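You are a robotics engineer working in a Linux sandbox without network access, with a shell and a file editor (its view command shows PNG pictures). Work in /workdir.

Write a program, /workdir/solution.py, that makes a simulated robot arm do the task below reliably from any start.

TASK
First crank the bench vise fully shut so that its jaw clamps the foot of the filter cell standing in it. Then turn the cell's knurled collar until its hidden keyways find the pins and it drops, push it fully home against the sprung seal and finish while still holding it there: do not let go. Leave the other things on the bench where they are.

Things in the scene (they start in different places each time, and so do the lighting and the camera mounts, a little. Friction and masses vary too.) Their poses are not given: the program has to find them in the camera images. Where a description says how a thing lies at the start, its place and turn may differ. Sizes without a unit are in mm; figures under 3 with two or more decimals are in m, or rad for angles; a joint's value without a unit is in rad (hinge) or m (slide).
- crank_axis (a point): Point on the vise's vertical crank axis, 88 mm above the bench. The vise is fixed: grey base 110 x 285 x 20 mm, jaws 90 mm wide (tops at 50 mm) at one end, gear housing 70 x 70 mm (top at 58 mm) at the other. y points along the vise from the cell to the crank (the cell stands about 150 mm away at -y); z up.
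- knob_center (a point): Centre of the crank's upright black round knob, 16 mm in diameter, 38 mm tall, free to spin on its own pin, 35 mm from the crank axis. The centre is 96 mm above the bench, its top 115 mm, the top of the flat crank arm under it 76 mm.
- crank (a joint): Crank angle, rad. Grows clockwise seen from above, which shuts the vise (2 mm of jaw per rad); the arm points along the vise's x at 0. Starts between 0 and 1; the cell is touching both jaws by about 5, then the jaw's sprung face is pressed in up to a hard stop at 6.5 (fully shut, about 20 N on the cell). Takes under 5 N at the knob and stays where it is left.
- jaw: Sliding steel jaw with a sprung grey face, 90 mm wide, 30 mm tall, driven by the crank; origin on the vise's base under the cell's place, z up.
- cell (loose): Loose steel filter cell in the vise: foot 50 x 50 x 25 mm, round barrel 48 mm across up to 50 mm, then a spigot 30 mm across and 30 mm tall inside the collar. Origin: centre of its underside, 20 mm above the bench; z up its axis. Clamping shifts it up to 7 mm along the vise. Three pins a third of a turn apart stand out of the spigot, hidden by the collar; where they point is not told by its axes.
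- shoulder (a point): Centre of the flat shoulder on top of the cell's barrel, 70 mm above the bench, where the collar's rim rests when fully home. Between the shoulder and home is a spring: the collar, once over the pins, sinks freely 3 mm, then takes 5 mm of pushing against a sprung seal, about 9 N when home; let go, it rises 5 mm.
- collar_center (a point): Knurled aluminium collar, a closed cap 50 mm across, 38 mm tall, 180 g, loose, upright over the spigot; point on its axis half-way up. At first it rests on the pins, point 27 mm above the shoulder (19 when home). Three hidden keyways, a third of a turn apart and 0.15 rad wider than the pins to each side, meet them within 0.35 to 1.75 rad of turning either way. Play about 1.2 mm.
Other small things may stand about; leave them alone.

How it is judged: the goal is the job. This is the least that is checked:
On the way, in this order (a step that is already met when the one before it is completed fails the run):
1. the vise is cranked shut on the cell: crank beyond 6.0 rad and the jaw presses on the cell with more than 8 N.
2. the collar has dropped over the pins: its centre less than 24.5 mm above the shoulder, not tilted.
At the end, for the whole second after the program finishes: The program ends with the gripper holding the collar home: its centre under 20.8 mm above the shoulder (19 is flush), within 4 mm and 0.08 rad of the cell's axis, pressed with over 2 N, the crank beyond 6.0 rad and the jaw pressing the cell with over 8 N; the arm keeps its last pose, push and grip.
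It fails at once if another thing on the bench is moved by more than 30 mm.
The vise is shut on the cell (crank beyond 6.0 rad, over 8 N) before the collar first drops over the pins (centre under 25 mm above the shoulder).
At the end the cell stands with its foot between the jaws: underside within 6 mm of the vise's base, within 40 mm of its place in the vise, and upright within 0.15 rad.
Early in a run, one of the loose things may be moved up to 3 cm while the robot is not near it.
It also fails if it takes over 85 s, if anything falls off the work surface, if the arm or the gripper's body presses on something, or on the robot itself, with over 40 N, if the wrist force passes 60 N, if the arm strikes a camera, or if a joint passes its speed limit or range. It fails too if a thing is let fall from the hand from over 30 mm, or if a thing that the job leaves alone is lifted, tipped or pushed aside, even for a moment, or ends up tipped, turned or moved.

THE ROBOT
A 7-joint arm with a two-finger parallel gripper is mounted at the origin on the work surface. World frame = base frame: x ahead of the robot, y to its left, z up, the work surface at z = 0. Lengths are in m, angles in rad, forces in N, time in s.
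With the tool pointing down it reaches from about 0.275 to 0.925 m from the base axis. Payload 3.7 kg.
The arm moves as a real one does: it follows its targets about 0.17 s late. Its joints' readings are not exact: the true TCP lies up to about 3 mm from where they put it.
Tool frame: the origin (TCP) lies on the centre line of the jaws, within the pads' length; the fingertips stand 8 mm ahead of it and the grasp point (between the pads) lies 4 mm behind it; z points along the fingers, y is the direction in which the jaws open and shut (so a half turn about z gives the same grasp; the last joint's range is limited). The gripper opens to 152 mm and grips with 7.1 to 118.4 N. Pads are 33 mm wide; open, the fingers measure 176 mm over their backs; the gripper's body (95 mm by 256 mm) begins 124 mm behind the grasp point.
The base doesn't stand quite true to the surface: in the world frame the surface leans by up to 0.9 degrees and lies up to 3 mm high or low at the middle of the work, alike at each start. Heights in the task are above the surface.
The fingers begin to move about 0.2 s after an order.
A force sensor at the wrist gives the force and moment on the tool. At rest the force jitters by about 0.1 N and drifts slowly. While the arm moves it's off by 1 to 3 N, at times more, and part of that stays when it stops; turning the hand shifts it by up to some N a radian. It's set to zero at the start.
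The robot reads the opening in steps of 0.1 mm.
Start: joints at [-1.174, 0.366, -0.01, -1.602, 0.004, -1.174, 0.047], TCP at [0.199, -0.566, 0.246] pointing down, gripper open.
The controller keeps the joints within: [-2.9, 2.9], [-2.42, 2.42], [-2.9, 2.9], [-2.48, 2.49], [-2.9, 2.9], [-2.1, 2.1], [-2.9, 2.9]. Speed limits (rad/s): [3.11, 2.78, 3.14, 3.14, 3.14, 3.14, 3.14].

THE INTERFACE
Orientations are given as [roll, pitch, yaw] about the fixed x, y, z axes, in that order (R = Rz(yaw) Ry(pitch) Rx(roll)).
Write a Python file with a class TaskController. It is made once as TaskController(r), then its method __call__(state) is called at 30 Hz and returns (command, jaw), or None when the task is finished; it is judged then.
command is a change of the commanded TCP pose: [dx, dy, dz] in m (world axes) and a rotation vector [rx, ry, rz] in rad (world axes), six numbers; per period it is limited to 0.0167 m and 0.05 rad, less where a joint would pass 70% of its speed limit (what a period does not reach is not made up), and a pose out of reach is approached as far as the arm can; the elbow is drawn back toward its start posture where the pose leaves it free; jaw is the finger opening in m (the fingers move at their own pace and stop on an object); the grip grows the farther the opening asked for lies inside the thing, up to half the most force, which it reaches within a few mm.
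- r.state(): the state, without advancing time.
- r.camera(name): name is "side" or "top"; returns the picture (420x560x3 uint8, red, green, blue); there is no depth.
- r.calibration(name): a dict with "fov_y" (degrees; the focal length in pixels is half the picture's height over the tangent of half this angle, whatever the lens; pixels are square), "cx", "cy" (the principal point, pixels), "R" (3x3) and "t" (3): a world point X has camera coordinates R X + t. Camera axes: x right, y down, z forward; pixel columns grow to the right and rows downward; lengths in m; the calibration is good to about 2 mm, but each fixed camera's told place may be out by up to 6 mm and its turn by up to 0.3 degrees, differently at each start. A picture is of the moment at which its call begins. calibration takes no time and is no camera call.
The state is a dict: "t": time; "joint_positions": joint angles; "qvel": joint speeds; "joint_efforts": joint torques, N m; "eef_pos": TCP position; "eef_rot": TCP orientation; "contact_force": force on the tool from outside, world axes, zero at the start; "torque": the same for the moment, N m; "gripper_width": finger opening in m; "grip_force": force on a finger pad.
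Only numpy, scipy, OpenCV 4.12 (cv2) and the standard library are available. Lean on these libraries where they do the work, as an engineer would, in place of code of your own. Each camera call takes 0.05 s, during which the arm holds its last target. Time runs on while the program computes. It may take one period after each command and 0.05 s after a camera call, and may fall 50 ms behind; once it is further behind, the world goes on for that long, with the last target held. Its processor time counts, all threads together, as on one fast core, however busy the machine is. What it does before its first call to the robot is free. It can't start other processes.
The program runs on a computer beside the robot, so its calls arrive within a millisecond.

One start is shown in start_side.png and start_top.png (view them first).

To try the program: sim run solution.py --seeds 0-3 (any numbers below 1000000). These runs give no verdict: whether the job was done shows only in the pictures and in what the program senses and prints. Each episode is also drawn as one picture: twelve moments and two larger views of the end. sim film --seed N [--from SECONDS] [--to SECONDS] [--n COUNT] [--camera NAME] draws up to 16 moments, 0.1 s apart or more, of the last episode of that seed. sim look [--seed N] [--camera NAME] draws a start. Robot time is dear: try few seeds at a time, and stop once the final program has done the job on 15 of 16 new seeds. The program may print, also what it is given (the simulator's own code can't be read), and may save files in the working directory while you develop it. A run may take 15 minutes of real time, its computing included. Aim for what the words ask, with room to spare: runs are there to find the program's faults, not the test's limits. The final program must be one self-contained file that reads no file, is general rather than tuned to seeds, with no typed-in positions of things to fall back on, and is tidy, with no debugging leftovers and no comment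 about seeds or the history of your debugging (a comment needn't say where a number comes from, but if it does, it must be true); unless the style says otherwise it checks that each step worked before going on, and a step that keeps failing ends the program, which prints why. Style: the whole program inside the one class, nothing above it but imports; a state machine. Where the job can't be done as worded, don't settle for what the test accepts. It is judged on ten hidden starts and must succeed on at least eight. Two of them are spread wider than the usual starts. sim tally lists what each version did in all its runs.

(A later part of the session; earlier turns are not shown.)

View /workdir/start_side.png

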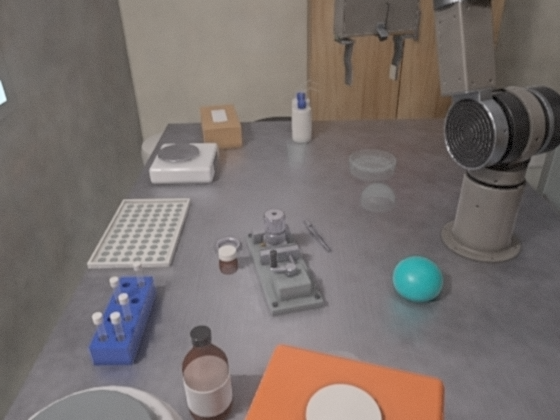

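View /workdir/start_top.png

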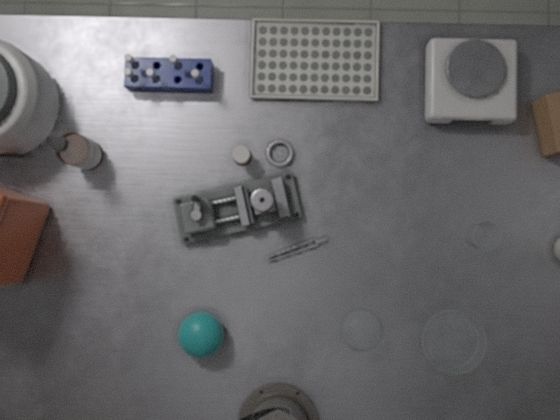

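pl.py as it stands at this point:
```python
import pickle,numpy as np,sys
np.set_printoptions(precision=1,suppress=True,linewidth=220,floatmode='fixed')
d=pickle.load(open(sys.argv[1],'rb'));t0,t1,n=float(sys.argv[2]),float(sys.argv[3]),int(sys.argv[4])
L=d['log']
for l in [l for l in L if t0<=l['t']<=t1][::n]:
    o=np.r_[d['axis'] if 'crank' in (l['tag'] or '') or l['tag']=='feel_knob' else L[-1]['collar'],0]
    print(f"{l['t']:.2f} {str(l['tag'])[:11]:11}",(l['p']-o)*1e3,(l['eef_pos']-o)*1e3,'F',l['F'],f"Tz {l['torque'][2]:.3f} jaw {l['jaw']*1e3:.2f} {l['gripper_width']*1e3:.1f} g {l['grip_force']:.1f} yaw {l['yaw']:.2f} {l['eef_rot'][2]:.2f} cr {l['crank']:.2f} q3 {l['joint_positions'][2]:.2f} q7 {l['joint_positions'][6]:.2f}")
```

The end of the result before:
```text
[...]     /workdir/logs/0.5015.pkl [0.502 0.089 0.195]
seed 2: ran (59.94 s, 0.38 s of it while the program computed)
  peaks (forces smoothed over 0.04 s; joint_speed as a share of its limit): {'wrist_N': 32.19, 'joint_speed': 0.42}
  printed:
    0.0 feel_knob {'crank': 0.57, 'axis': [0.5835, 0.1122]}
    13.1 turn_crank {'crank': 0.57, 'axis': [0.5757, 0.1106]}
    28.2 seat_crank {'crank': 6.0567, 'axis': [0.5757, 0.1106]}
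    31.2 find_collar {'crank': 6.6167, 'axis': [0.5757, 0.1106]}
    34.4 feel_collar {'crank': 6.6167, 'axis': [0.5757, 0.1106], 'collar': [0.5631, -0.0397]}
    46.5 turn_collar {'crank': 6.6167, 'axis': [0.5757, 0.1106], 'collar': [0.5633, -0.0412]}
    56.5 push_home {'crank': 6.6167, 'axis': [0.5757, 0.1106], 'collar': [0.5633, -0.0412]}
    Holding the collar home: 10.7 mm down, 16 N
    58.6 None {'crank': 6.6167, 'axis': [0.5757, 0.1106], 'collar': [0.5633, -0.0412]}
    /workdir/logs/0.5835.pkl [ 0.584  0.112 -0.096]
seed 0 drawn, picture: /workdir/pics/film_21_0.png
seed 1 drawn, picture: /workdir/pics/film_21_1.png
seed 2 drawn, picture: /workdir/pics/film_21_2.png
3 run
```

```bash
cd /workdir; python3 pl.py logs/0.5690.pkl 44 60 4 | cut -c1-130; python3 pl.py logs/0.5835.pkl 48 60 4| cut -c1-130
```

```bash
cd /workdir; python3 pl.py logs/0.5015.pkl 49 62 4| cut -c1-130
```

```text
44.01 turn_collar [ -0.0   0.3 107.0] [  0.1  -0.3 107.7] F [-2.9 -6.4  0.8] Tz 0.080 jaw 56.00 56.0 g 0.0 yaw 0.89 0.89 cr 6.60 q
44.14 turn_collar [ -0.0   0.3 107.0] [  0.1  -0.3 107.7] F [-3.0 -6.3  0.7] Tz 0.086 jaw 56.00 56.0 g 0.0 yaw 0.89 0.89 cr 6.60 q
44.27 turn_collar [ -0.0   0.3 107.0] [  0.1  -0.2 107.7] F [-3.0 -6.4  0.6] Tz 0.084 jaw 56.00 56.0 g 0.0 yaw 0.89 0.89 cr 6.60 q
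44.41 turn_collar [ -0.0   0.3 107.0] [  0.1  -0.2 107.7] F [-0.1 -0.1 -0.0] Tz 0.085 jaw 49.00 56.0 g 0.0 yaw 0.89 0.89 cr 6.60 q
44.54 turn_collar [ -0.0   0.3 107.0] [  0.2  -0.2 107.7] F [-0.0 -0.1 -0.2] Tz 0.080 jaw 49.00 53.5 g 0.0 yaw 0.89 0.89 cr 6.60 q
44.67 turn_collar [ -0.0   0.3 107.0] [  0.0  -0.2 107.7] F [0.0 0.0 0.1] Tz 0.080 jaw 49.00 49.5 g 15.7 yaw 0.89 0.89 cr 6.60 q3 
44.81 turn_collar [ -0.0   0.3 107.0] [  0.0  -0.2 107.7] F [-0.2  0.1  0.2] Tz 0.081 jaw 49.00 49.5 g 18.3 yaw 0.89 0.89 cr 6.60 
44.94 turn_collar [ -0.0   0.3 107.0] [  0.1  -0.2 107.7] F [-0.3  0.2  0.3] Tz 0.084 jaw 49.03 49.5 g 18.3 yaw 0.89 0.89 cr 6.60 
45.08 turn_collar [ -0.0   0.3 107.0] [  0.1  -0.2 107.7] F [-0.4  0.1  0.5] Tz 0.080 jaw 49.13 49.5 g 18.3 yaw 0.89 0.89 cr 6.60 
45.21 turn_collar [ -0.0   0.3 107.0] [  0.1  -0.2 107.7] F [-0.5  0.1  0.4] Tz 0.083 jaw 49.23 49.5 g 17.3 yaw 0.89 0.89 cr 6.60 
45.34 turn_collar [ -0.0   0.3 107.0] [  0.1  -0.2 107.7] F [-0.6  0.2  0.3] Tz 0.081 jaw 49.31 49.5 g 14.9 yaw 0.89 0.89 cr 6.60 
45.48 turn_collar [ -0.0   0.3 107.0] [  0.1  -0.2 107.7] F [-0.1 -0.2 -0.1] Tz 0.084 jaw 49.36 49.5 g 12.8 yaw 0.89 0.89 cr 6.60 
45.61 turn_collar [ -0.0   0.3 107.0] [ -0.0  -0.2 107.7] F [ 0.0 -0.2 -0.2] Tz 0.086 jaw 49.40 49.6 g 11.1 yaw 0.89 0.89 cr 6.60 
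45.74 turn_collar [ -0.0   0.3 107.0] [  0.0  -0.2 107.7] F [ 0.1 -0.2 -0.1] Tz 0.078 jaw 49.42 49.6 g 10.0 yaw 0.89 0.89 cr 6.60 
45.88 turn_collar [ -0.0   0.3 106.7] [  0.0  -0.2 107.7] F [ 0.1 -0.1  0.1] Tz 0.081 jaw 49.44 49.6 g 9.3 yaw 0.89 0.89 cr 6.60 q
46.01 turn_collar [ -0.0   0.3 106.5] [  0.0  -0.2 107.6] F [ 0.3 -0.0  1.2] Tz 0.079 jaw 49.45 49.6 g 8.8 yaw 0.89 0.89 cr 6.60 q
46.14 turn_collar [ -0.0   0.3 106.2] [ -0.0  -0.2 107.5] F [0.5 0.0 3.4] Tz 0.077 jaw 49.45 49.6 g 8.5 yaw 0.89 0.89 cr 6.60 q3 -
46.27 turn_collar [ -0.0   0.3 105.9] [ -0.0  -0.2 107.4] F [ 0.9 -0.2  5.9] Tz 0.084 jaw 49.46 49.6 g 8.3 yaw 0.86 0.89 cr 6.60 q
46.41 turn_collar [ -0.0   0.3 105.7] [ -0.0  -0.2 107.3] F [0.2 0.4 7.9] Tz 0.113 jaw 49.46 49.6 g 8.2 yaw 0.83 0.88 cr 6.60 q3 -
46.54 turn_collar [ -0.0   0.3 105.7] [  0.1  -0.3 107.2] F [-0.3  0.6 10.6] Tz 0.117 jaw 49.46 49.6 g 8.1 yaw 0.79 0.85 cr 6.60 q
46.67 turn_collar [ -0.0   0.3 105.7] [  0.1  -0.3 107.1] F [-0.5  0.9 11.0] Tz 0.108 jaw 49.46 49.6 g 8.1 yaw 0.75 0.81 cr 6.60 q
46.81 turn_collar [ -0.0   0.3 105.7] [  0.3  -0.2 107.1] F [-0.4  1.2 11.0] Tz 0.095 jaw 49.46 49.6 g 8.1 yaw 0.71 0.77 cr 6.60 q
46.94 turn_collar [ -0.0   0.3 105.7] [  0.4  -0.2 107.0] F [0.0 1.6 8.8] Tz 0.077 jaw 49.46 49.6 g 8.0 yaw 0.68 0.74 cr 6.60 q3 -
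47.08 turn_collar [ -0.0   0.3 105.5] [  0.4  -0.1 106.8] F [-0.1  1.4  7.0] Tz 0.045 jaw 49.46 49.6 g 8.0 yaw 0.64 0.70 cr 6.60 q
47.21 turn_collar [ -0.0   0.3 105.2] [  0.1  -0.2 106.5] F [-0.2  0.8  3.8] Tz 0.027 jaw 49.46 49.6 g 8.1 yaw 0.61 0.66 cr 6.60 q
47.34 turn_collar [ -0.0   0.3 104.9] [ -0.3  -0.3 106.0] F [0.5 0.2 1.9] Tz 0.002 jaw 49.47 49.6 g 8.1 yaw 0.61 0.63 cr 6.60 q3 -
47.48 turn_collar [ -0.0   0.3 104.7] [ -0.5  -0.3 105.7] F [ 0.2 -0.3  1.8] Tz 0.004 jaw 49.47 49.6 g 8.1 yaw 0.61 0.62 cr 6.60 q
47.61 turn_collar [ -0.0   0.3 104.4] [ -0.5  -0.3 105.7] F [ 0.4 -0.2  1.3] Tz 0.011 jaw 49.47 49.6 g 8.0 yaw 0.61 0.61 cr 6.60 q
47.74 turn_collar [ -0.0   0.3 104.1] [ -0.5  -0.3 105.7] F [ 0.4 -0.3  1.4] Tz 0.015 jaw 49.47 49.6 g 8.0 yaw 0.61 0.61 cr 6.60 q
47.88 turn_collar [ -0.0   0.3 103.9] [ -0.4  -0.4 105.7] F [-0.2  0.0  0.9] Tz 0.007 jaw 49.47 49.6 g 8.0 yaw 0.61 0.61 cr 6.60 q
48.01 turn_collar [ -0.0   0.3 103.6] [  1.1   0.8 105.6] F [-0.4 -3.3  1.9] Tz -0.077 jaw 49.47 49.6 g 8.2 yaw 0.61 0.61 cr 6.60 
48.14 turn_collar [ -0.0   0.3 103.3] [  1.6   1.3 105.4] F [-1.8 -5.0  1.9] Tz -0.067 jaw 49.47 49.6 g 8.3 yaw 0.61 0.61 cr 6.60 
48.27 turn_collar [ -0.0   0.3 103.1] [  1.7   1.3 105.3] F [-2.8 -5.2  4.0] Tz -0.063 jaw 49.47 49.6 g 8.2 yaw 0.61 0.61 cr 6.60 
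48.41 turn_collar [ -0.0   0.3 102.8] [  1.7   1.3 105.2] F [-2.4 -5.2  3.7] Tz -0.042 jaw 49.48 49.6 g 8.2 yaw 0.58 0.61 cr 6.60 
48.54 turn_collar [ -0.0   0.3 102.5] [  1.9   1.3 105.3] F [-3.5 -4.8  2.6] Tz 0.007 jaw 49.48 49.6 g 8.0 yaw 0.58 0.59 cr 6.60 q
48.67 turn_collar [ -0.0   0.3 102.3] [  2.0   1.3 105.2] F [-3.6 -4.2  2.9] Tz 0.028 jaw 49.48 49.6 g 8.0 yaw 0.58 0.59 cr 6.60 q
48.81 turn_collar [ -0.0   0.3 102.0] [  2.0   1.2 104.6] F [-3.4 -3.0  3.9] Tz 0.005 jaw 49.48 49.6 g 8.0 yaw 0.58 0.58 cr 6.60 q
48.94 turn_collar [ -0.0   0.3 101.7] [  2.0   1.3 104.4] F [-3.7 -2.7  3.9] Tz 0.027 jaw 49.48 49.6 g 7.9 yaw 0.56 0.58 cr 6.60 q
49.08 turn_collar [ -0.0   0.3 101.5] [  2.1   1.2 104.0] F [-3.5 -3.1  4.7] Tz 0.073 jaw 49.48 49.6 g 7.9 yaw 0.52 0.56 cr 6.60 q
49.21 turn_collar [ -0.0   0.3 101.2] [  2.0   1.0 103.3] F [-2.4  1.7  4.7] Tz 0.085 jaw 49.47 49.6 g 7.9 yaw 0.48 0.54 cr 6.60 q
49.34 turn_collar [ -0.0   0.3 100.9] [  1.9   0.4 102.6] F [-0.1  5.0  4.3] Tz 0.083 jaw 49.47 49.6 g 7.9 yaw 0.46 0.50 cr 6.60 q
49.48 turn_collar [ -0.0   0.3 100.7] [  1.7   0.0 102.2] F [1.0 5.0 3.9] Tz 0.082 jaw 49.47 49.6 g 7.9 yaw 0.45 0.48 cr 6.60 q3 -
49.61 turn_collar [ -0.0   0.3 100.4] [  1.6  -0.2 102.0] F [1.6 5.3 4.3] Tz 0.092 jaw 49.47 49.6 g 7.9 yaw 0.42 0.46 cr 6.60 q3 -
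49.74 turn_collar [ -0.0   0.3 100.1] [  1.3  -0.3 101.7] F [2.2 4.1 4.9] Tz 0.083 jaw 49.47 49.6 g 8.0 yaw 0.39 0.44 cr 6.60 q3 -
49.88 turn_collar [-0.0  0.3 99.9] [  0.7  -0.5 101.2] F [2.8 3.0 5.1] Tz 0.071 jaw 49.47 49.6 g 8.0 yaw 0.35 0.40 cr 6.60 q3 -0.1
50.01 turn_collar [-0.0  0.3 99.6] [ -0.3  -0.6 100.6] F [3.2 3.4 5.8] Tz 0.063 jaw 49.47 49.6 g 8.0 yaw 0.31 0.37 cr 6.60 q3 -0.1
50.14 turn_collar [-0.0  0.3 99.3] [ -1.0  -0.6 100.0] F [3.6 3.2 7.0] Tz 0.085 jaw 49.47 49.6 g 8.0 yaw 0.28 0.33 cr 6.60 q3 -0.1
50.27 turn_collar [-0.0  0.3 99.3] [-1.1 -0.6 99.6] F [ 5.2  3.8 13.2] Tz 0.149 jaw 49.47 49.6 g 7.9 yaw 0.24 0.29 cr 6.60 q3 -0.1
50.41 turn_collar [-0.0  0.3 99.3] [-1.4 -0.6 99.3] F [ 6.3  3.3 11.9] Tz 0.191 jaw 49.47 49.6 g 7.3 yaw 0.20 0.26 cr 6.60 q3 -0.1
50.54 turn_collar [-0.0  0.3 99.3] [-2.0 -0.6 98.9] F [6.9 2.6 9.7] Tz 0.222 jaw 49.45 49.6 g 6.6 yaw 0.16 0.22 cr 6.60 q3 -0.16 q
50.67 turn_collar [-0.0  0.3 99.3] [-2.3 -0.5 98.6] F [3.8 4.4 9.3] Tz 0.268 jaw 49.44 49.6 g 6.7 yaw 0.13 0.18 cr 6.60 q3 -0.17 q
50.81 turn_collar [-0.0  0.3 99.3] [-2.6 -0.5 98.4] F [3.2 4.3 8.6] Tz 0.307 jaw 49.43 49.6 g 6.9 yaw 0.09 0.15 cr 6.60 q3 -0.17 q
50.94 turn_collar [-0.0  0.3 99.3] [-2.8 -0.4 98.2] F [1.5 5.0 9.4] Tz 0.377 jaw 49.43 49.6 g 8.0 yaw 0.12 0.11 cr 6.60 q3 -0.18 q
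51.08 turn_collar [-0.0  0.3 99.3] [-2.9 -0.4 98.2] F [ 1.2  3.9 10.8] Tz 0.258 jaw 49.43 49.6 g 8.3 yaw 0.19 0.10 cr 6.60 q3 -0.1
51.21 push_home   [-0.0  0.3 99.2] [-2.1 -0.2 97.6] F [-4.3 -1.1 16.2] Tz 0.028 jaw 49.30 49.6 g 8.5 yaw 0.20 0.15 cr 6.60 q3 -0.1
51.34 push_home   [-0.0  0.3 99.2] [-1.2  0.1 96.9] F [-5.2 -0.7 16.1] Tz 0.040 jaw 49.14 49.6 g 8.4 yaw 0.20 0.18 cr 6.60 q3 -0.1
51.48 push_home   [-0.0  0.3 99.4] [-0.8  0.1 96.7] F [-7.3  0.6 23.2] Tz 0.038 jaw 48.99 49.6 g 11.6 yaw 0.20 0.19 cr 6.60 q3 -0.
51.61 push_home   [-0.0  0.3 99.6] [-0.6  0.2 96.6] F [-9.0  1.6 30.4] Tz 0.050 jaw 48.88 49.5 g 15.5 yaw 0.20 0.19 cr 6.60 q3 -0.
51.74 push_home   [-0.0  0.3 99.9] [-0.3  0.2 96.6] F [-8.9  0.5 22.0] Tz 0.034 jaw 48.81 49.5 g 19.0 yaw 0.20 0.19 cr 6.60 q3 -0.
51.88 push_home   [ -0.0   0.3 100.0] [-0.2  0.1 96.7] F [-7.4  0.2 22.1] Tz -0.007 jaw 48.76 49.3 g 21.7 yaw 0.20 0.19 cr 6.60 q3
52.01 push_home   [ -0.0   0.3 100.0] [-0.3  0.1 96.7] F [-6.2 -0.8 17.2] Tz 0.003 jaw 48.74 49.3 g 23.4 yaw 0.20 0.19 cr 6.60 q3 
52.14 push_home   [ -0.0   0.3 100.0] [-0.3  0.1 96.7] F [-5.9 -0.9 16.2] Tz 0.012 jaw 48.73 49.3 g 24.4 yaw 0.20 0.19 cr 6.60 q3 
52.27 push_home   [ -0.0   0.3 100.0] [-0.3  0.1 96.7] F [-5.6 -1.2 15.4] Tz 0.010 jaw 48.73 49.3 g 24.9 yaw 0.20 0.19 cr 6.60 q3 
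52.41 push_home   [ -0.0   0.3 100.0] [-0.3  0.2 96.7] F [-5.2 -1.3 15.2] Tz 0.015 jaw 48.73 49.3 g 25.1 yaw 0.20 0.19 cr 6.60 q3 
52.54 push_home   [ -0.0   0.3 100.0] [-0.3  0.1 96.7] F [-4.8 -1.3 15.0] Tz 0.022 jaw 48.73 49.3 g 25.2 yaw 0.20 0.19 cr 6.60 q3 
52.67 push_home   [-0.0  0.3 99.9] [-0.3  0.1 96.7] F [-4.5 -1.6 14.8] Tz 0.013 jaw 48.74 49.3 g 25.2 yaw 0.20 0.19 cr 6.60 q3 -0.
52.81 push_home   [-0.0  0.3 99.9] [-0.3  0.1 96.7] F [-4.3 -1.6 14.9] Tz 0.014 jaw 48.74 49.3 g 25.1 yaw 0.20 0.19 cr 6.60 q3 -0.
52.94 push_home   [-0.0  0.3 99.9] [-0.3  0.1 96.7] F [-4.1 -1.8 14.9] Tz 0.021 jaw 48.74 49.3 g 25.1 yaw 0.20 0.19 cr 6.60 q3 -0.
53.08 push_home   [-0.0  0.3 99.9] [-0.3  0.2 96.7] F [-3.9 -1.8 15.1] Tz 0.023 jaw 48.74 49.3 g 25.0 yaw 0.20 0.19 cr 6.60 q3 -0.
53.21 push_home   [-0.0  0.3 99.8] [-0.3  0.1 96.7] F [-3.6 -1.9 15.3] Tz 0.022 jaw 48.74 49.3 g 25.0 yaw 0.20 0.19 cr 6.60 q3 -0.
48.01 turn_collar [ -0.1   0.3 107.0] [ -0.3  -0.2 107.7] F [0.2 0.0 0.1] Tz 0.013 jaw 49.00 56.0 g 0.0 yaw 1.03 1.03 cr 6.62 q3 -
48.14 turn_collar [ -0.1   0.3 107.0] [ -0.3  -0.2 107.7] F [ 0.3  0.0 -0.0] Tz 0.008 jaw 49.00 56.0 g 0.0 yaw 1.03 1.03 cr 6.62 q
48.27 turn_collar [ -0.1   0.3 107.0] [ -0.2  -0.2 107.7] F [ 0.3 -0.0  0.1] Tz 0.014 jaw 49.00 51.3 g 0.2 yaw 1.03 1.03 cr 6.62 q
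48.41 turn_collar [ -0.1   0.3 107.0] [ -0.2  -0.2 107.8] F [ 0.3 -0.1  0.1] Tz 0.003 jaw 49.00 49.6 g 24.7 yaw 1.03 1.03 cr 6.62 
48.54 turn_collar [ -0.1   0.3 107.0] [ -0.2  -0.2 107.7] F [ 0.2 -0.1  0.3] Tz 0.004 jaw 49.00 49.6 g 25.3 yaw 1.03 1.03 cr 6.62 
48.67 turn_collar [ -0.1   0.3 107.0] [ -0.2  -0.2 107.7] F [ 0.1 -0.0  0.4] Tz 0.010 jaw 49.09 49.6 g 25.3 yaw 1.03 1.03 cr 6.62 
48.81 turn_collar [ -0.1   0.3 107.0] [ -0.1  -0.2 107.7] F [-0.1 -0.0  0.6] Tz 0.008 jaw 49.26 49.6 g 25.3 yaw 1.03 1.03 cr 6.62 
48.94 turn_collar [ -0.1   0.3 107.0] [ -0.1  -0.2 107.7] F [-0.2  0.0  0.6] Tz 0.010 jaw 49.42 49.6 g 22.5 yaw 1.03 1.03 cr 6.62 
49.08 turn_collar [ -0.1   0.3 107.0] [ -0.1  -0.1 107.7] F [-0.3 -0.0  0.5] Tz 0.015 jaw 49.54 49.8 g 18.4 yaw 1.03 1.03 cr 6.62 
49.21 turn_collar [ -0.1   0.3 107.0] [ -0.1  -0.2 107.7] F [-0.3  0.1  0.5] Tz 0.013 jaw 49.62 49.8 g 15.0 yaw 1.03 1.03 cr 6.62 
49.34 turn_collar [ -0.1   0.3 107.0] [  0.0  -0.2 107.7] F [-0.3  0.2  0.4] Tz 0.011 jaw 49.67 49.9 g 12.6 yaw 1.03 1.03 cr 6.62 
49.48 turn_collar [ -0.1   0.3 107.0] [  0.0  -0.1 107.7] F [-0.3  0.1  0.3] Tz 0.013 jaw 49.71 49.9 g 11.1 yaw 1.03 1.03 cr 6.62 
49.61 turn_collar [ -0.1   0.3 107.0] [  0.1  -0.1 107.7] F [-0.2  0.2  0.4] Tz 0.011 jaw 49.73 49.9 g 10.1 yaw 1.03 1.03 cr 6.62 
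49.74 turn_collar [ -0.1   0.3 106.7] [  0.1  -0.2 107.7] F [-0.2  0.2  0.5] Tz 0.009 jaw 49.75 49.9 g 9.5 yaw 1.03 1.03 cr 6.62 q
49.88 turn_collar [ -0.1   0.3 106.5] [  0.1  -0.2 107.6] F [-0.2  0.3  1.4] Tz 0.017 jaw 49.76 49.9 g 9.1 yaw 1.03 1.03 cr 6.62 q
50.01 turn_collar [ -0.1   0.3 106.2] [  0.1  -0.2 107.5] F [0.1 0.2 3.4] Tz 0.011 jaw 49.77 49.9 g 8.8 yaw 1.03 1.03 cr 6.62 q3 -
50.14 turn_collar [ -0.1   0.3 105.9] [  0.0  -0.2 107.4] F [0.4 0.3 5.3] Tz 0.010 jaw 49.78 49.9 g 8.7 yaw 1.00 1.03 cr 6.62 q3 -
50.27 turn_collar [ -0.1   0.3 105.7] [  0.1  -0.2 107.3] F [-0.0  0.4  7.1] Tz 0.040 jaw 49.79 49.9 g 8.6 yaw 0.96 1.02 cr 6.62 q
50.41 turn_collar [ -0.1   0.3 105.6] [  0.1  -0.2 107.1] F [-0.4  0.5  9.1] Tz 0.040 jaw 49.79 49.9 g 8.5 yaw 0.93 0.99 cr 6.62 q
50.54 turn_collar [ -0.1   0.3 105.6] [  0.3  -0.3 107.1] F [-0.3  0.3  9.7] Tz 0.047 jaw 49.79 49.9 g 8.4 yaw 0.89 0.95 cr 6.62 q
50.67 turn_collar [ -0.1   0.3 105.6] [  0.4  -0.3 107.0] F [-0.6 -0.5 10.0] Tz 0.059 jaw 49.80 49.9 g 8.4 yaw 0.85 0.91 cr 6.62 q
50.81 turn_collar [ -0.1   0.3 105.6] [  0.6  -0.4 107.1] F [-0.7  0.2 10.5] Tz 0.066 jaw 49.80 49.9 g 8.3 yaw 0.81 0.88 cr 6.62 q
50.94 turn_collar [ -0.1   0.3 105.6] [  0.7  -0.4 107.1] F [-0.9  0.2 10.8] Tz 0.060 jaw 49.80 50.1 g 8.2 yaw 0.78 0.84 cr 6.62 q
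51.08 turn_collar [ -0.1   0.3 105.6] [  0.9  -0.4 107.1] F [-0.9  0.3 10.8] Tz 0.054 jaw 49.81 50.1 g 8.2 yaw 0.74 0.80 cr 6.62 q
51.21 turn_collar [ -0.1   0.3 105.6] [  1.0  -0.5 107.1] F [-1.0  0.2 10.5] Tz 0.045 jaw 49.81 50.1 g 8.2 yaw 0.70 0.76 cr 6.62 q
51.34 turn_collar [ -0.1   0.3 105.6] [  1.1  -0.5 107.1] F [ 0.3 -0.1 10.3] Tz 0.038 jaw 49.81 50.1 g 8.2 yaw 0.67 0.73 cr 6.62 q
51.48 turn_collar [ -0.1   0.3 105.6] [  1.1  -0.5 107.1] F [ 0.2 -0.3 10.6] Tz 0.044 jaw 49.81 50.1 g 8.1 yaw 0.63 0.69 cr 6.62 q
51.61 turn_collar [ -0.1   0.3 105.6] [  1.0  -0.5 107.1] F [-0.3 -0.0 10.1] Tz 0.041 jaw 49.81 50.1 g 8.1 yaw 0.59 0.65 cr 6.62 q
51.74 turn_collar [ -0.1   0.3 105.6] [  1.1  -0.5 107.1] F [-0.3  0.1  9.9] Tz 0.030 jaw 49.81 50.1 g 8.1 yaw 0.55 0.61 cr 6.62 q
51.88 turn_collar [ -0.1   0.3 105.6] [  1.1  -0.5 107.1] F [0.0 0.5 9.8] Tz 0.037 jaw 49.81 50.1 g 8.1 yaw 0.52 0.58 cr 6.62 q3 -
52.01 turn_collar [ -0.1   0.3 105.6] [  1.1  -0.5 107.1] F [0.7 0.0 9.3] Tz 0.027 jaw 49.81 50.1 g 8.0 yaw 0.48 0.54 cr 6.62 q3 -
52.14 turn_collar [ -0.1   0.3 105.6] [  1.3  -0.5 107.0] F [ 2.0 -0.3  8.1] Tz 0.024 jaw 49.82 50.1 g 8.0 yaw 0.44 0.50 cr 6.62 q
52.27 turn_collar [ -0.1   0.3 105.3] [  1.4  -0.5 106.9] F [ 1.9 -0.5  6.1] Tz 0.005 jaw 49.82 50.1 g 8.0 yaw 0.40 0.46 cr 6.62 q
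52.41 turn_collar [ -0.1   0.3 105.1] [  1.3  -0.6 106.7] F [ 1.5 -0.5  5.0] Tz -0.022 jaw 49.81 50.1 g 8.0 yaw 0.37 0.43 cr 6.62 
52.54 turn_collar [ -0.1   0.3 104.8] [  1.1  -0.6 106.4] F [ 2.0 -1.2  3.8] Tz -0.053 jaw 49.81 50.1 g 8.0 yaw 0.34 0.39 cr 6.62 
52.67 turn_collar [ -0.1   0.3 104.5] [  0.6  -0.5 105.8] F [ 1.0 -0.9  2.5] Tz -0.102 jaw 49.81 50.1 g 7.9 yaw 0.34 0.36 cr 6.62 
52.81 turn_collar [ -0.1   0.3 104.3] [  0.5  -0.5 105.6] F [ 0.7 -1.1  1.0] Tz -0.087 jaw 49.81 50.1 g 7.9 yaw 0.34 0.34 cr 6.62 
52.94 turn_collar [ -0.1   0.3 104.0] [  0.5  -0.3 105.7] F [ 0.4 -3.2  0.5] Tz -0.102 jaw 49.81 50.1 g 8.0 yaw 0.34 0.34 cr 6.62 
53.08 turn_collar [ -0.1   0.3 103.7] [  0.9   1.2 105.3] F [-1.6 -7.3  3.6] Tz -0.226 jaw 49.82 50.1 g 8.4 yaw 0.34 0.34 cr 6.62 
53.21 turn_collar [ -0.1   0.3 103.5] [  1.1   1.2 105.1] F [-3.9 -6.9  5.8] Tz -0.202 jaw 49.82 50.1 g 8.3 yaw 0.30 0.33 cr 6.62 
53.34 turn_collar [ -0.1   0.3 103.2] [  1.2   1.3 105.0] F [-3.4 -6.7  3.2] Tz -0.102 jaw 49.82 50.1 g 8.3 yaw 0.29 0.31 cr 6.62 
53.48 turn_collar [ -0.1   0.3 102.9] [  1.2   1.2 105.0] F [-2.4 -7.1  2.2] Tz -0.046 jaw 49.83 50.1 g 8.4 yaw 0.29 0.30 cr 6.62 
53.61 turn_collar [ -0.1   0.3 102.7] [  1.2   1.3 104.9] F [-3.6 -6.3  3.1] Tz -0.051 jaw 49.83 50.1 g 8.2 yaw 0.29 0.29 cr 6.62 
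53.74 turn_collar [ -0.1   0.3 102.4] [  1.5   1.3 104.7] F [-5.0 -6.9  4.0] Tz -0.057 jaw 49.83 50.1 g 8.2 yaw 0.28 0.29 cr 6.62 
53.88 turn_collar [ -0.1   0.3 102.1] [  1.7   1.2 104.6] F [-4.8 -7.2  3.9] Tz -0.015 jaw 49.83 50.1 g 8.3 yaw 0.25 0.28 cr 6.62 
54.01 turn_collar [ -0.1   0.3 101.9] [  1.8   1.2 104.6] F [-4.2 -7.9  3.3] Tz 0.018 jaw 49.84 50.1 g 8.4 yaw 0.25 0.27 cr 6.62 q
54.14 turn_collar [ -0.1   0.3 101.6] [  1.8   1.2 104.6] F [-4.3 -8.1  3.5] Tz 0.026 jaw 49.84 50.1 g 8.4 yaw 0.25 0.26 cr 6.62 q
54.27 turn_collar [ -0.1   0.3 101.3] [  1.4   1.3 104.1] F [-1.6 -8.0  4.6] Tz 0.024 jaw 49.85 50.1 g 8.5 yaw 0.22 0.25 cr 6.62 q
54.41 turn_collar [ -0.1   0.3 101.1] [  1.4   1.3 104.1] F [-1.4 -9.2  3.3] Tz 0.042 jaw 49.85 50.1 g 8.5 yaw 0.21 0.23 cr 6.62 q
54.54 turn_collar [ -0.1   0.3 100.8] [  1.4   1.3 104.1] F [-2.0 -8.9  3.1] Tz 0.047 jaw 49.86 50.1 g 8.5 yaw 0.21 0.22 cr 6.62 q
54.67 turn_collar [ -0.1   0.3 100.5] [  1.4   1.3 104.1] F [-1.8 -8.1  3.2] Tz 0.036 jaw 49.86 50.1 g 8.2 yaw 0.21 0.21 cr 6.62 q
54.81 turn_collar [ -0.1   0.3 100.3] [  1.3   1.3 103.5] F [-1.3 -8.0  4.8] Tz 0.018 jaw 49.86 50.1 g 8.3 yaw 0.17 0.21 cr 6.62 q
54.94 turn_collar [ -0.1   0.3 100.0] [  1.3   1.3 103.5] F [-1.5 -9.0  4.1] Tz 0.043 jaw 49.86 50.1 g 8.3 yaw 0.13 0.18 cr 6.62 q
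55.08 turn_collar [-0.1  0.3 99.7] [  1.2   1.3 103.4] F [-2.0 -9.3  3.4] Tz 0.036 jaw 49.87 50.1 g 8.3 yaw 0.13 0.16 cr 6.62 q3 -
55.21 turn_collar [-0.1  0.3 99.5] [  1.2   1.3 103.5] F [-2.1 -9.1  3.6] Tz 0.047 jaw 49.87 50.1 g 8.3 yaw 0.13 0.14 cr 6.62 q3 -
55.34 turn_collar [-0.1  0.3 99.2] [  1.3   1.3 103.4] F [-3.3 -8.9  4.0] Tz 0.034 jaw 49.87 50.1 g 8.2 yaw 0.12 0.14 cr 6.62 q3 -
55.48 turn_collar [-0.1  0.3 98.9] [  1.2   1.3 103.1] F [-2.0 -7.6  5.0] Tz 0.028 jaw 49.87 50.1 g 8.0 yaw 0.09 0.13 cr 6.62 q3 -
55.61 turn_collar [-0.1  0.3 98.7] [  1.2   1.3 103.1] F [-2.3 -8.3  4.2] Tz 0.038 jaw 49.87 50.1 g 8.1 yaw 0.06 0.10 cr 6.62 q3 -
55.74 turn_collar [-0.1  0.3 98.4] [  1.1   1.2 102.2] F [-1.9 -7.1  5.9] Tz 0.026 jaw 49.87 50.1 g 7.9 yaw 0.02 0.08 cr 6.62 q3 -
55.88 turn_collar [-0.1  0.3 98.1] [  1.1   0.6 101.5] F [-0.1 -0.6  5.4] Tz 0.034 jaw 49.87 50.1 g 7.1 yaw -0.02 0.04 cr 6.62 q3 
56.01 turn_collar [-0.1  0.3 97.9] [  1.1   0.5 100.8] F [-0.6  0.3  5.4] Tz 0.030 jaw 49.86 50.1 g 7.2 yaw -0.05 0.01 cr 6.62 q3 
56.14 turn_collar [-0.1  0.3 97.6] [  1.0   0.3 100.3] F [ 1.3 -0.1  7.3] Tz 0.132 jaw 49.85 50.1 g 7.4 yaw -0.09 -0.03 cr 6.62 q3
56.27 turn_collar [-0.1  0.3 97.4] [ 0.8  0.1 99.9] F [ 1.7 -0.8  8.2] Tz 0.299 jaw 49.85 50.1 g 7.6 yaw -0.11 -0.07 cr 6.62 q3 -0
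56.41 turn_collar [-0.1  0.3 97.4] [ 0.4 -0.1 99.6] F [ 1.4 -0.5  9.6] Tz 0.323 jaw 49.85 50.1 g 8.0 yaw -0.04 -0.09 cr 6.62 q3 -0
56.54 push_home   [-0.1  0.3 97.4] [ 0.6  0.1 99.4] F [-3.1 -6.4 17.7] Tz 0.033 jaw 49.81 50.1 g 8.7 yaw 0.00 -0.07 cr 6.62 q3 -0.
56.67 push_home   [-0.1  0.3 97.5] [ 1.0  0.5 98.1] F [-1.1 -7.1 19.2] Tz -0.028 jaw 49.65 50.1 g 9.8 yaw 0.00 -0.03 cr 6.62 q3 -0
56.81 push_home   [-0.1  0.3 97.6] [ 1.1  0.6 97.3] F [-1.3 -7.1 22.4] Tz -0.063 jaw 49.50 50.1 g 11.0 yaw 0.00 -0.01 cr 6.62 q3 -
56.94 push_home   [-0.1  0.3 97.9] [ 1.2  0.6 97.0] F [-1.6 -6.4 26.9] Tz -0.061 jaw 49.38 49.9 g 13.7 yaw 0.00 -0.01 cr 6.62 q3 -
57.08 push_home   [-0.1  0.3 98.1] [ 1.3  0.6 96.9] F [-3.4 -6.3 29.7] Tz -0.077 jaw 49.28 49.9 g 16.7 yaw 0.00 -0.00 cr 6.62 q3 -
57.21 push_home   [-0.1  0.3 98.3] [ 1.3  0.6 97.0] F [ 0.0 -7.4 20.4] Tz -0.049 jaw 49.22 49.8 g 19.4 yaw 0.00 -0.00 cr 6.62 q3 -
57.34 push_home   [-0.1  0.3 98.4] [ 1.2  0.7 97.0] F [ 0.5 -7.7 19.1] Tz -0.043 jaw 49.18 49.8 g 21.5 yaw 0.00 -0.00 cr 6.62 q3 -
57.48 push_home   [-0.1  0.3 98.4] [ 1.2  0.7 97.0] F [ 1.0 -7.7 17.5] Tz -0.014 jaw 49.15 49.8 g 23.1 yaw 0.00 -0.00 cr 6.62 q3 -
57.61 push_home   [-0.1  0.3 98.5] [ 1.2  0.7 97.0] F [ 1.5 -7.9 16.5] Tz -0.014 jaw 49.14 49.8 g 24.0 yaw 0.00 -0.00 cr 6.62 q3 -
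57.74 push_home   [-0.1  0.3 98.5] [ 1.2  0.7 97.0] F [ 0.6 -7.5 17.7] Tz -0.006 jaw 49.13 49.8 g 24.6 yaw 0.00 -0.00 cr 6.62 q3 -
57.88 push_home   [-0.1  0.3 98.5] [ 1.2  0.7 97.1] F [ 0.7 -7.6 17.0] Tz -0.012 jaw 49.13 49.8 g 24.9 yaw 0.00 -0.00 cr 6.62 q3 -
58.01 push_home   [-0.1  0.3 98.5] [ 1.2  0.7 97.1] F [ 0.6 -7.7 16.7] Tz -0.015 jaw 49.13 49.8 g 25.0 yaw 0.00 -0.00 cr 6.62 q3 -
58.14 push_home   [-0.1  0.3 98.6] [ 1.2  0.7 97.1] F [ 0.8 -7.6 16.6] Tz -0.011 jaw 49.13 49.8 g 25.0 yaw 0.00 -0.00 cr 6.62 q3 -
58.27 push_home   [-0.1  0.3 98.6] [ 1.2  0.7 97.1] F [ 0.8 -7.8 16.3] Tz -0.016 jaw 49.13 49.8 g 25.1 yaw 0.00 -0.00 cr 6.62 q3 -
58.41 push_home   [-0.1  0.3 98.6] [ 1.2  0.6 97.1] F [ 0.9 -7.8 16.2] Tz -0.011 jaw 49.13 49.8 g 25.0 yaw 0.00 -0.00 cr 6.62 q3 -
58.54 push_home   [-0.1  0.3 98.6] [ 1.2  0.6 97.1] F [ 0.9 -7.7 16.2] Tz -0.008 jaw 49.13 49.8 g 25.0 yaw 0.00 -0.00 cr 6.62 q3 -
```

```text
49.02 turn_collar [ -0.0   0.3 107.0] [  0.1  -0.2 107.7] F [ 0.0 -0.2  0.1] Tz 0.083 jaw 49.00 56.0 g 0.0 yaw 0.97 0.97 cr 6.63 q
49.15 turn_collar [ -0.0   0.3 107.0] [  0.2  -0.2 107.7] F [-0.0 -0.2  0.0] Tz 0.072 jaw 49.00 53.5 g 0.0 yaw 0.97 0.97 cr 6.63 q
49.28 turn_collar [ -0.0   0.3 107.0] [  0.2  -0.2 107.7] F [-0.1  0.0  0.3] Tz 0.088 jaw 49.00 49.5 g 15.6 yaw 0.97 0.97 cr 6.63 
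49.42 turn_collar [ -0.0   0.3 107.0] [  0.2  -0.2 107.7] F [-0.2 -0.1  0.3] Tz 0.090 jaw 49.00 49.5 g 18.2 yaw 0.97 0.97 cr 6.63 
49.55 turn_collar [ -0.0   0.3 107.0] [  0.0  -0.2 107.8] F [ 0.3 -0.2  0.0] Tz 0.082 jaw 49.03 49.5 g 18.2 yaw 0.97 0.97 cr 6.63 
49.68 turn_collar [ -0.0   0.3 107.0] [  0.1  -0.2 107.8] F [ 0.3 -0.2  0.0] Tz 0.075 jaw 49.13 49.5 g 18.2 yaw 0.97 0.97 cr 6.63 
49.82 turn_collar [ -0.0   0.3 107.0] [  0.1  -0.2 107.7] F [ 0.2 -0.2  0.2] Tz 0.084 jaw 49.23 49.5 g 17.2 yaw 0.97 0.97 cr 6.63 
49.95 turn_collar [ -0.0   0.3 107.0] [  0.1  -0.2 107.7] F [ 0.3 -0.3  0.2] Tz 0.081 jaw 49.30 49.5 g 14.9 yaw 0.97 0.97 cr 6.63 
50.08 turn_collar [ -0.0   0.3 107.0] [  0.1  -0.2 107.7] F [ 0.3 -0.2  0.2] Tz 0.080 jaw 49.36 49.5 g 12.7 yaw 0.97 0.97 cr 6.63 
50.22 turn_collar [ -0.0   0.3 107.0] [  0.1  -0.2 107.7] F [ 0.3 -0.2  0.3] Tz 0.085 jaw 49.40 49.6 g 11.1 yaw 0.97 0.97 cr 6.63 
50.35 turn_collar [ -0.0   0.3 107.0] [  0.1  -0.2 107.7] F [ 0.3 -0.3  0.3] Tz 0.083 jaw 49.42 49.6 g 10.0 yaw 0.97 0.97 cr 6.63 
50.48 turn_collar [ -0.0   0.3 106.7] [  0.1  -0.2 107.7] F [ 0.2 -0.2  0.6] Tz 0.078 jaw 49.43 49.6 g 9.3 yaw 0.97 0.97 cr 6.63 q
50.62 turn_collar [ -0.0   0.3 106.5] [  0.0  -0.2 107.6] F [ 0.4 -0.4  1.8] Tz 0.077 jaw 49.44 49.6 g 8.8 yaw 0.97 0.97 cr 6.63 q
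50.75 turn_collar [ -0.0   0.3 106.2] [  0.0  -0.2 107.5] F [ 0.5 -0.3  3.9] Tz 0.078 jaw 49.45 49.6 g 8.5 yaw 0.97 0.97 cr 6.63 q
50.88 turn_collar [ -0.0   0.3 105.9] [  0.0  -0.2 107.4] F [ 0.8 -0.3  6.2] Tz 0.093 jaw 49.46 49.6 g 8.4 yaw 0.93 0.97 cr 6.63 q
51.02 turn_collar [ -0.0   0.3 105.8] [  0.1  -0.2 107.3] F [-0.0  0.3  8.8] Tz 0.128 jaw 49.46 49.6 g 8.3 yaw 0.89 0.95 cr 6.63 q
51.15 turn_collar [ -0.0   0.3 105.8] [  0.1  -0.2 107.2] F [-0.8  0.3 10.0] Tz 0.130 jaw 49.46 49.6 g 8.2 yaw 0.86 0.92 cr 6.63 q
51.28 turn_collar [ -0.0   0.3 105.8] [  0.3  -0.3 107.2] F [-0.5  0.5 10.1] Tz 0.130 jaw 49.46 49.6 g 8.1 yaw 0.82 0.88 cr 6.63 q
51.42 turn_collar [ -0.0   0.3 105.8] [  0.4  -0.3 107.2] F [-0.2  0.4 10.6] Tz 0.140 jaw 49.46 49.6 g 8.1 yaw 0.78 0.84 cr 6.63 q
51.55 turn_collar [ -0.0   0.3 105.8] [  0.6  -0.3 107.2] F [-0.2 -0.3 10.2] Tz 0.134 jaw 49.46 49.6 g 8.1 yaw 0.75 0.81 cr 6.63 q
51.68 turn_collar [ -0.0   0.3 105.8] [  0.7  -0.4 107.2] F [-0.1 -0.1  9.8] Tz 0.136 jaw 49.46 49.6 g 8.0 yaw 0.71 0.77 cr 6.63 q
51.82 turn_collar [ -0.0   0.3 105.8] [  0.9  -0.4 107.2] F [ 0.1 -0.3 10.0] Tz 0.129 jaw 49.46 49.6 g 8.0 yaw 0.67 0.73 cr 6.63 q
51.95 turn_collar [ -0.0   0.3 105.8] [  1.0  -0.4 107.1] F [-0.4 -0.4  9.4] Tz 0.125 jaw 49.46 49.6 g 8.0 yaw 0.63 0.69 cr 6.63 q
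52.08 turn_collar [ -0.0   0.3 105.8] [  1.1  -0.5 107.1] F [-0.6 -0.9  9.9] Tz 0.127 jaw 49.47 49.6 g 8.0 yaw 0.60 0.66 cr 6.63 q
52.22 turn_collar [ -0.0   0.3 105.8] [  1.0  -0.5 107.1] F [ 0.5 -0.9  9.1] Tz 0.137 jaw 49.47 49.6 g 8.0 yaw 0.56 0.62 cr 6.63 q
52.35 turn_collar [ -0.0   0.3 105.8] [  0.9  -0.5 107.2] F [ 0.8 -0.7  9.4] Tz 0.133 jaw 49.47 49.6 g 8.0 yaw 0.52 0.58 cr 6.63 q
52.48 turn_collar [ -0.0   0.3 105.8] [  0.9  -0.5 107.2] F [ 0.5 -0.7  9.5] Tz 0.142 jaw 49.47 49.6 g 8.0 yaw 0.48 0.54 cr 6.63 q
52.62 turn_collar [ -0.0   0.3 105.8] [  0.9  -0.6 107.2] F [ 0.8 -1.3  9.9] Tz 0.135 jaw 49.47 49.6 g 8.0 yaw 0.45 0.51 cr 6.63 q
52.75 turn_collar [ -0.0   0.3 105.8] [  1.0  -0.5 107.2] F [ 0.7 -1.0  9.6] Tz 0.128 jaw 49.47 49.6 g 8.0 yaw 0.41 0.47 cr 6.63 q
52.88 turn_collar [ -0.0   0.3 105.8] [  1.0  -0.5 107.1] F [ 0.5 -0.7 10.0] Tz 0.142 jaw 49.47 49.6 g 8.0 yaw 0.37 0.43 cr 6.63 q
53.02 turn_collar [ -0.0   0.3 105.8] [  1.0  -0.6 107.2] F [ 1.1 -1.1  9.7] Tz 0.133 jaw 49.47 49.6 g 8.0 yaw 0.33 0.40 cr 6.63 q
53.15 turn_collar [ -0.0   0.3 105.8] [  1.0  -0.6 107.2] F [ 1.2 -1.0  9.9] Tz 0.127 jaw 49.47 49.6 g 8.0 yaw 0.30 0.36 cr 6.63 q
53.28 turn_collar [ -0.0   0.3 105.8] [  1.0  -0.6 107.2] F [ 1.4 -1.4  9.8] Tz 0.119 jaw 49.47 49.6 g 8.0 yaw 0.26 0.32 cr 6.63 q
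53.42 turn_collar [ -0.0   0.3 105.8] [  1.0  -0.6 107.2] F [ 1.0 -1.7  9.5] Tz 0.122 jaw 49.47 49.6 g 8.0 yaw 0.22 0.28 cr 6.63 q
53.55 turn_collar [ -0.0   0.3 105.8] [  1.0  -0.6 107.2] F [ 1.7 -1.3  8.9] Tz 0.126 jaw 49.47 49.6 g 8.0 yaw 0.19 0.25 cr 6.63 q
53.68 turn_collar [ -0.0   0.3 105.8] [  1.0  -0.6 107.1] F [ 1.8 -1.7  8.9] Tz 0.115 jaw 49.47 49.6 g 8.0 yaw 0.15 0.21 cr 6.63 q
53.82 turn_collar [ -0.0   0.3 105.8] [  1.0  -0.6 107.1] F [ 1.8 -1.8  8.6] Tz 0.123 jaw 49.47 49.6 g 8.0 yaw 0.11 0.17 cr 6.63 q
53.95 turn_collar [ -0.0   0.3 105.8] [  0.9  -0.5 107.1] F [ 1.8 -2.2  8.9] Tz 0.115 jaw 49.47 49.6 g 8.0 yaw 0.07 0.13 cr 6.63 q
54.08 turn_collar [ -0.0   0.3 105.8] [  0.9  -0.5 107.1] F [ 1.6 -2.1  8.8] Tz 0.118 jaw 49.47 49.6 g 8.0 yaw 0.04 0.10 cr 6.63 q
54.22 turn_collar [ -0.0   0.3 105.8] [  1.0  -0.5 107.1] F [ 1.7 -1.6  9.2] Tz 0.125 jaw 49.47 49.6 g 8.0 yaw -0.00 0.06 cr 6.63 
54.35 turn_collar [ -0.0   0.3 105.8] [  1.0  -0.6 107.1] F [ 2.0 -2.5  9.1] Tz 0.115 jaw 49.47 49.6 g 8.0 yaw -0.04 0.02 cr 6.63 
54.48 turn_collar [ -0.0   0.3 105.8] [  1.0  -0.6 107.1] F [ 2.1 -2.2  9.2] Tz 0.115 jaw 49.47 49.6 g 8.0 yaw -0.08 -0.02 cr 6.63
54.62 turn_collar [ -0.0   0.3 105.8] [  1.0  -0.6 107.1] F [ 2.2 -2.8  8.9] Tz 0.119 jaw 49.47 49.6 g 8.0 yaw -0.11 -0.05 cr 6.63
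54.75 turn_collar [ -0.0   0.3 105.8] [  1.0  -0.6 107.2] F [ 2.2 -2.8  8.7] Tz 0.113 jaw 49.47 49.6 g 8.0 yaw -0.15 -0.09 cr 6.63
54.88 turn_collar [ -0.0   0.3 105.8] [  1.0  -0.6 107.1] F [ 2.2 -2.7  9.0] Tz 0.113 jaw 49.47 49.6 g 8.0 yaw -0.19 -0.13 cr 6.63
55.02 turn_collar [ -0.0   0.3 105.8] [  1.1  -0.6 107.2] F [ 2.6 -2.6  9.2] Tz 0.117 jaw 49.47 49.6 g 8.0 yaw -0.23 -0.16 cr 6.63
55.15 turn_collar [ -0.0   0.3 105.8] [  1.1  -0.6 107.2] F [ 2.2 -2.8  9.1] Tz 0.109 jaw 49.47 49.6 g 8.0 yaw -0.26 -0.20 cr 6.63
55.28 turn_collar [ -0.0   0.3 105.8] [  1.1  -0.7 107.2] F [ 2.7 -3.4  8.9] Tz 0.101 jaw 49.47 49.6 g 8.0 yaw -0.30 -0.24 cr 6.63
55.42 turn_collar [ -0.0   0.3 105.8] [  1.1  -0.7 107.2] F [ 2.6 -3.8  8.8] Tz 0.093 jaw 49.47 49.6 g 8.0 yaw -0.34 -0.28 cr 6.63
55.55 turn_collar [ -0.0   0.3 105.6] [  1.1  -0.7 107.1] F [ 2.9 -3.7  7.8] Tz 0.073 jaw 49.46 49.6 g 8.0 yaw -0.37 -0.31 cr 6.63
55.68 turn_collar [ -0.0   0.3 105.3] [  1.1  -0.6 107.0] F [ 2.7 -3.3  7.3] Tz 0.049 jaw 49.46 49.6 g 8.0 yaw -0.41 -0.35 cr 6.63
55.82 turn_collar [ -0.0   0.3 105.1] [  0.8  -0.4 106.6] F [ 2.4 -3.5  5.9] Tz 0.013 jaw 49.46 49.6 g 7.9 yaw -0.45 -0.39 cr 6.63
55.95 turn_collar [ -0.0   0.3 104.8] [  0.5  -0.2 106.1] F [ 1.8 -3.2  1.9] Tz -0.010 jaw 49.46 49.6 g 7.9 yaw -0.46 -0.43 cr 6.6
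56.08 turn_collar [ -0.0   0.3 104.5] [  0.4  -0.2 105.9] F [ 1.8 -3.6  0.7] Tz -0.012 jaw 49.46 49.6 g 8.0 yaw -0.46 -0.45 cr 6.6
56.22 turn_collar [ -0.0   0.3 104.3] [  0.4   0.4 105.8] F [-0.2 -6.9  1.3] Tz -0.043 jaw 49.46 49.6 g 8.0 yaw -0.46 -0.46 cr 6.6
56.35 turn_collar [ -0.0   0.3 104.0] [  0.9   1.0 105.3] F [-4.5 -9.1  5.1] Tz -0.152 jaw 49.46 49.6 g 8.1 yaw -0.48 -0.46 cr 6.6
56.48 turn_collar [ -0.0   0.3 103.7] [  1.2   1.0 105.0] F [-4.4 -9.6  4.7] Tz -0.116 jaw 49.47 49.6 g 8.2 yaw -0.51 -0.47 cr 6.6
56.62 turn_collar [ -0.0   0.3 103.5] [  1.3   1.0 105.0] F [ -2.0 -10.1   1.9] Tz -0.020 jaw 49.47 49.6 g 8.2 yaw -0.52 -0.50 cr 
56.75 turn_collar [ -0.0   0.3 103.2] [  1.3   1.0 104.9] F [ -2.1 -10.1   2.6] Tz 0.005 jaw 49.47 49.6 g 8.1 yaw -0.52 -0.52 cr 6
56.88 turn_collar [ -0.0   0.3 102.9] [  1.6   0.9 104.6] F [-4.6 -9.8  3.8] Tz -0.018 jaw 49.47 49.6 g 8.2 yaw -0.52 -0.52 cr 6.6
57.02 turn_collar [ -0.0   0.3 102.7] [  1.4   1.0 103.8] F [ -0.3 -10.1   3.7] Tz 0.023 jaw 49.47 49.6 g 8.0 yaw -0.52 -0.52 cr 6
57.15 turn_collar [ -0.0   0.3 102.4] [  1.3   1.0 103.1] F [ 0.1 -9.9  4.1] Tz 0.029 jaw 49.47 49.6 g 8.0 yaw -0.54 -0.52 cr 6.63
57.28 turn_collar [ -0.0   0.3 102.1] [  1.3   1.0 102.6] F [  0.4 -10.1   3.6] Tz 0.074 jaw 49.47 49.6 g 8.0 yaw -0.57 -0.54 cr 6
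57.42 turn_collar [ -0.0   0.3 101.9] [  1.3   1.0 102.5] F [  0.2 -10.3   4.3] Tz 0.087 jaw 49.47 49.6 g 8.0 yaw -0.59 -0.56 cr 6
57.55 turn_collar [ -0.0   0.3 101.6] [  1.4   1.0 102.4] F [ 0.2 -9.8  3.9] Tz 0.090 jaw 49.47 49.6 g 8.0 yaw -0.62 -0.58 cr 6.63
57.68 turn_collar [ -0.0   0.3 101.3] [  1.4   1.0 102.4] F [  0.2 -10.6   3.9] Tz 0.089 jaw 49.47 49.6 g 8.0 yaw -0.62 -0.60 cr 6
57.82 turn_collar [ -0.0   0.3 101.1] [  1.4   1.0 102.2] F [  0.4 -10.1   5.4] Tz 0.087 jaw 49.47 49.6 g 8.0 yaw -0.65 -0.61 cr 6
57.95 turn_collar [ -0.0   0.3 100.8] [  1.5   1.0 101.8] F [ -0.5 -11.0   4.5] Tz 0.086 jaw 49.47 49.6 g 8.0 yaw -0.68 -0.63 cr 6
58.08 turn_collar [ -0.0   0.3 100.5] [  1.5   0.9 101.8] F [ -0.8 -11.7   4.5] Tz 0.082 jaw 49.47 49.6 g 8.1 yaw -0.72 -0.66 cr 6
58.22 turn_collar [ -0.0   0.3 100.3] [  1.5   0.9 101.8] F [ -1.2 -11.6   4.2] Tz 0.087 jaw 49.47 49.6 g 8.1 yaw -0.76 -0.70 cr 6
58.35 turn_collar [ -0.0   0.3 100.0] [  1.5   0.7 101.8] F [-0.3 -6.6  4.1] Tz 0.054 jaw 49.47 49.6 g 7.8 yaw -0.77 -0.73 cr 6.63
58.48 turn_collar [-0.0  0.3 99.7] [  1.7   0.6 101.5] F [-1.1 -7.1  5.2] Tz 0.056 jaw 49.47 49.6 g 7.8 yaw -0.80 -0.75 cr 6.63 q3
58.62 turn_collar [-0.0  0.3 99.5] [  1.7   0.2 101.4] F [-0.1 -3.7  4.5] Tz 0.057 jaw 49.47 49.6 g 7.8 yaw -0.84 -0.78 cr 6.63 q3
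58.75 turn_collar [-0.0  0.3 99.2] [  1.6  -0.4 101.2] F [ 0.9 -3.7  5.4] Tz 0.150 jaw 49.47 49.6 g 7.9 yaw -0.88 -0.82 cr 6.63 q3
58.88 turn_collar [-0.0  0.3 99.0] [  1.5  -0.6 101.4] F [-0.1 -4.8  2.4] Tz 0.367 jaw 49.47 49.6 g 8.1 yaw -0.88 -0.86 cr 6.63 q3
59.02 turn_collar [-0.0  0.3 99.0] [  1.1  -0.7 101.0] F [ 0.6 -4.9  7.2] Tz 0.362 jaw 49.47 49.6 g 8.2 yaw -0.81 -0.88 cr 6.63 q3
59.15 push_home   [-0.0  0.3 99.0] [ 0.6 -0.1 99.6] F [ 1.3 -8.5 14.8] Tz 0.007 jaw 49.43 49.6 g 8.2 yaw -0.77 -0.84 cr 6.63 q3 -0
59.28 push_home   [-0.0  0.3 99.0] [ 0.0  0.6 97.4] F [ 1.0 -9.2 14.1] Tz -0.013 jaw 49.25 49.6 g 6.9 yaw -0.77 -0.80 cr 6.63 q3 -
59.42 push_home   [-0.0  0.3 98.9] [-0.3  0.9 96.4] F [ 1.1 -8.9 16.8] Tz -0.031 jaw 49.07 49.6 g 7.8 yaw -0.77 -0.78 cr 6.63 q3 -
59.55 push_home   [-0.0  0.3 98.9] [-0.3  0.9 96.5] F [ 1.6 -9.6 12.3] Tz -0.011 jaw 48.92 49.5 g 11.0 yaw -0.77 -0.78 cr 6.63 q3 
59.68 push_home   [-0.0  0.3 98.8] [-0.3  0.9 96.4] F [ 1.3 -9.3 13.5] Tz -0.016 jaw 48.80 49.3 g 14.8 yaw -0.77 -0.78 cr 6.63 q3 
59.82 push_home   [-0.0  0.3 98.7] [-0.3  1.0 96.4] F [ 1.0 -9.3 14.4] Tz -0.019 jaw 48.72 49.3 g 18.4 yaw -0.77 -0.77 cr 6.63 q3 
59.95 push_home   [-0.0  0.3 98.7] [-0.3  1.0 96.4] F [ 1.0 -9.3 15.2] Tz 0.000 jaw 48.68 49.3 g 21.3 yaw -0.77 -0.77 cr 6.63 q3 -
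60.08 push_home   [-0.0  0.3 98.7] [-0.3  1.0 96.4] F [ 0.8 -9.3 15.6] Tz 0.004 jaw 48.65 49.3 g 23.2 yaw -0.77 -0.77 cr 6.63 q3 -
60.22 push_home   [-0.0  0.3 98.7] [-0.3  0.9 96.5] F [ 0.8 -9.5 16.0] Tz 0.011 jaw 48.64 49.2 g 24.3 yaw -0.77 -0.77 cr 6.63 q3 -
60.35 push_home   [-0.0  0.3 98.7] [-0.3  0.9 96.5] F [ 0.8 -9.4 16.0] Tz -0.001 jaw 48.64 49.2 g 24.9 yaw -0.77 -0.77 cr 6.63 q3 
60.48 push_home   [-0.0  0.3 98.7] [-0.3  0.9 96.5] F [ 0.8 -9.5 16.1] Tz 0.000 jaw 48.64 49.2 g 25.2 yaw -0.77 -0.77 cr 6.63 q3 -
60.62 push_home   [-0.0  0.3 98.7] [-0.3  1.0 96.4] F [ 0.8 -9.4 16.2] Tz 0.004 jaw 48.64 49.2 g 25.2 yaw -0.77 -0.77 cr 6.63 q3 -
60.75 push_home   [-0.0  0.3 98.7] [-0.3  0.9 96.5] F [ 0.7 -9.4 16.1] Tz 0.001 jaw 48.64 49.2 g 25.2 yaw -0.77 -0.77 cr 6.63 q3 -
60.88 push_home   [-0.0  0.3 98.7] [-0.4  0.9 96.4] F [ 0.7 -9.5 16.1] Tz 0.007 jaw 48.65 49.2 g 25.1 yaw -0.77 -0.77 cr 6.63 q3 -
61.02 push_home   [-0.0  0.3 98.7] [-0.4  0.9 96.4] F [ 0.7 -9.4 16.2] Tz 0.007 jaw 48.65 49.2 g 25.1 yaw -0.77 -0.77 cr 6.63 q3 -
61.15 None        [-0.0  0.3 98.7] [-0.3  0.9 96.4] F [ 0.7 -9.6 16.1] Tz 0.003 jaw 48.65 49.2 g 25.0 yaw -0.77 -0.77 cr 6.63 q3 -
```

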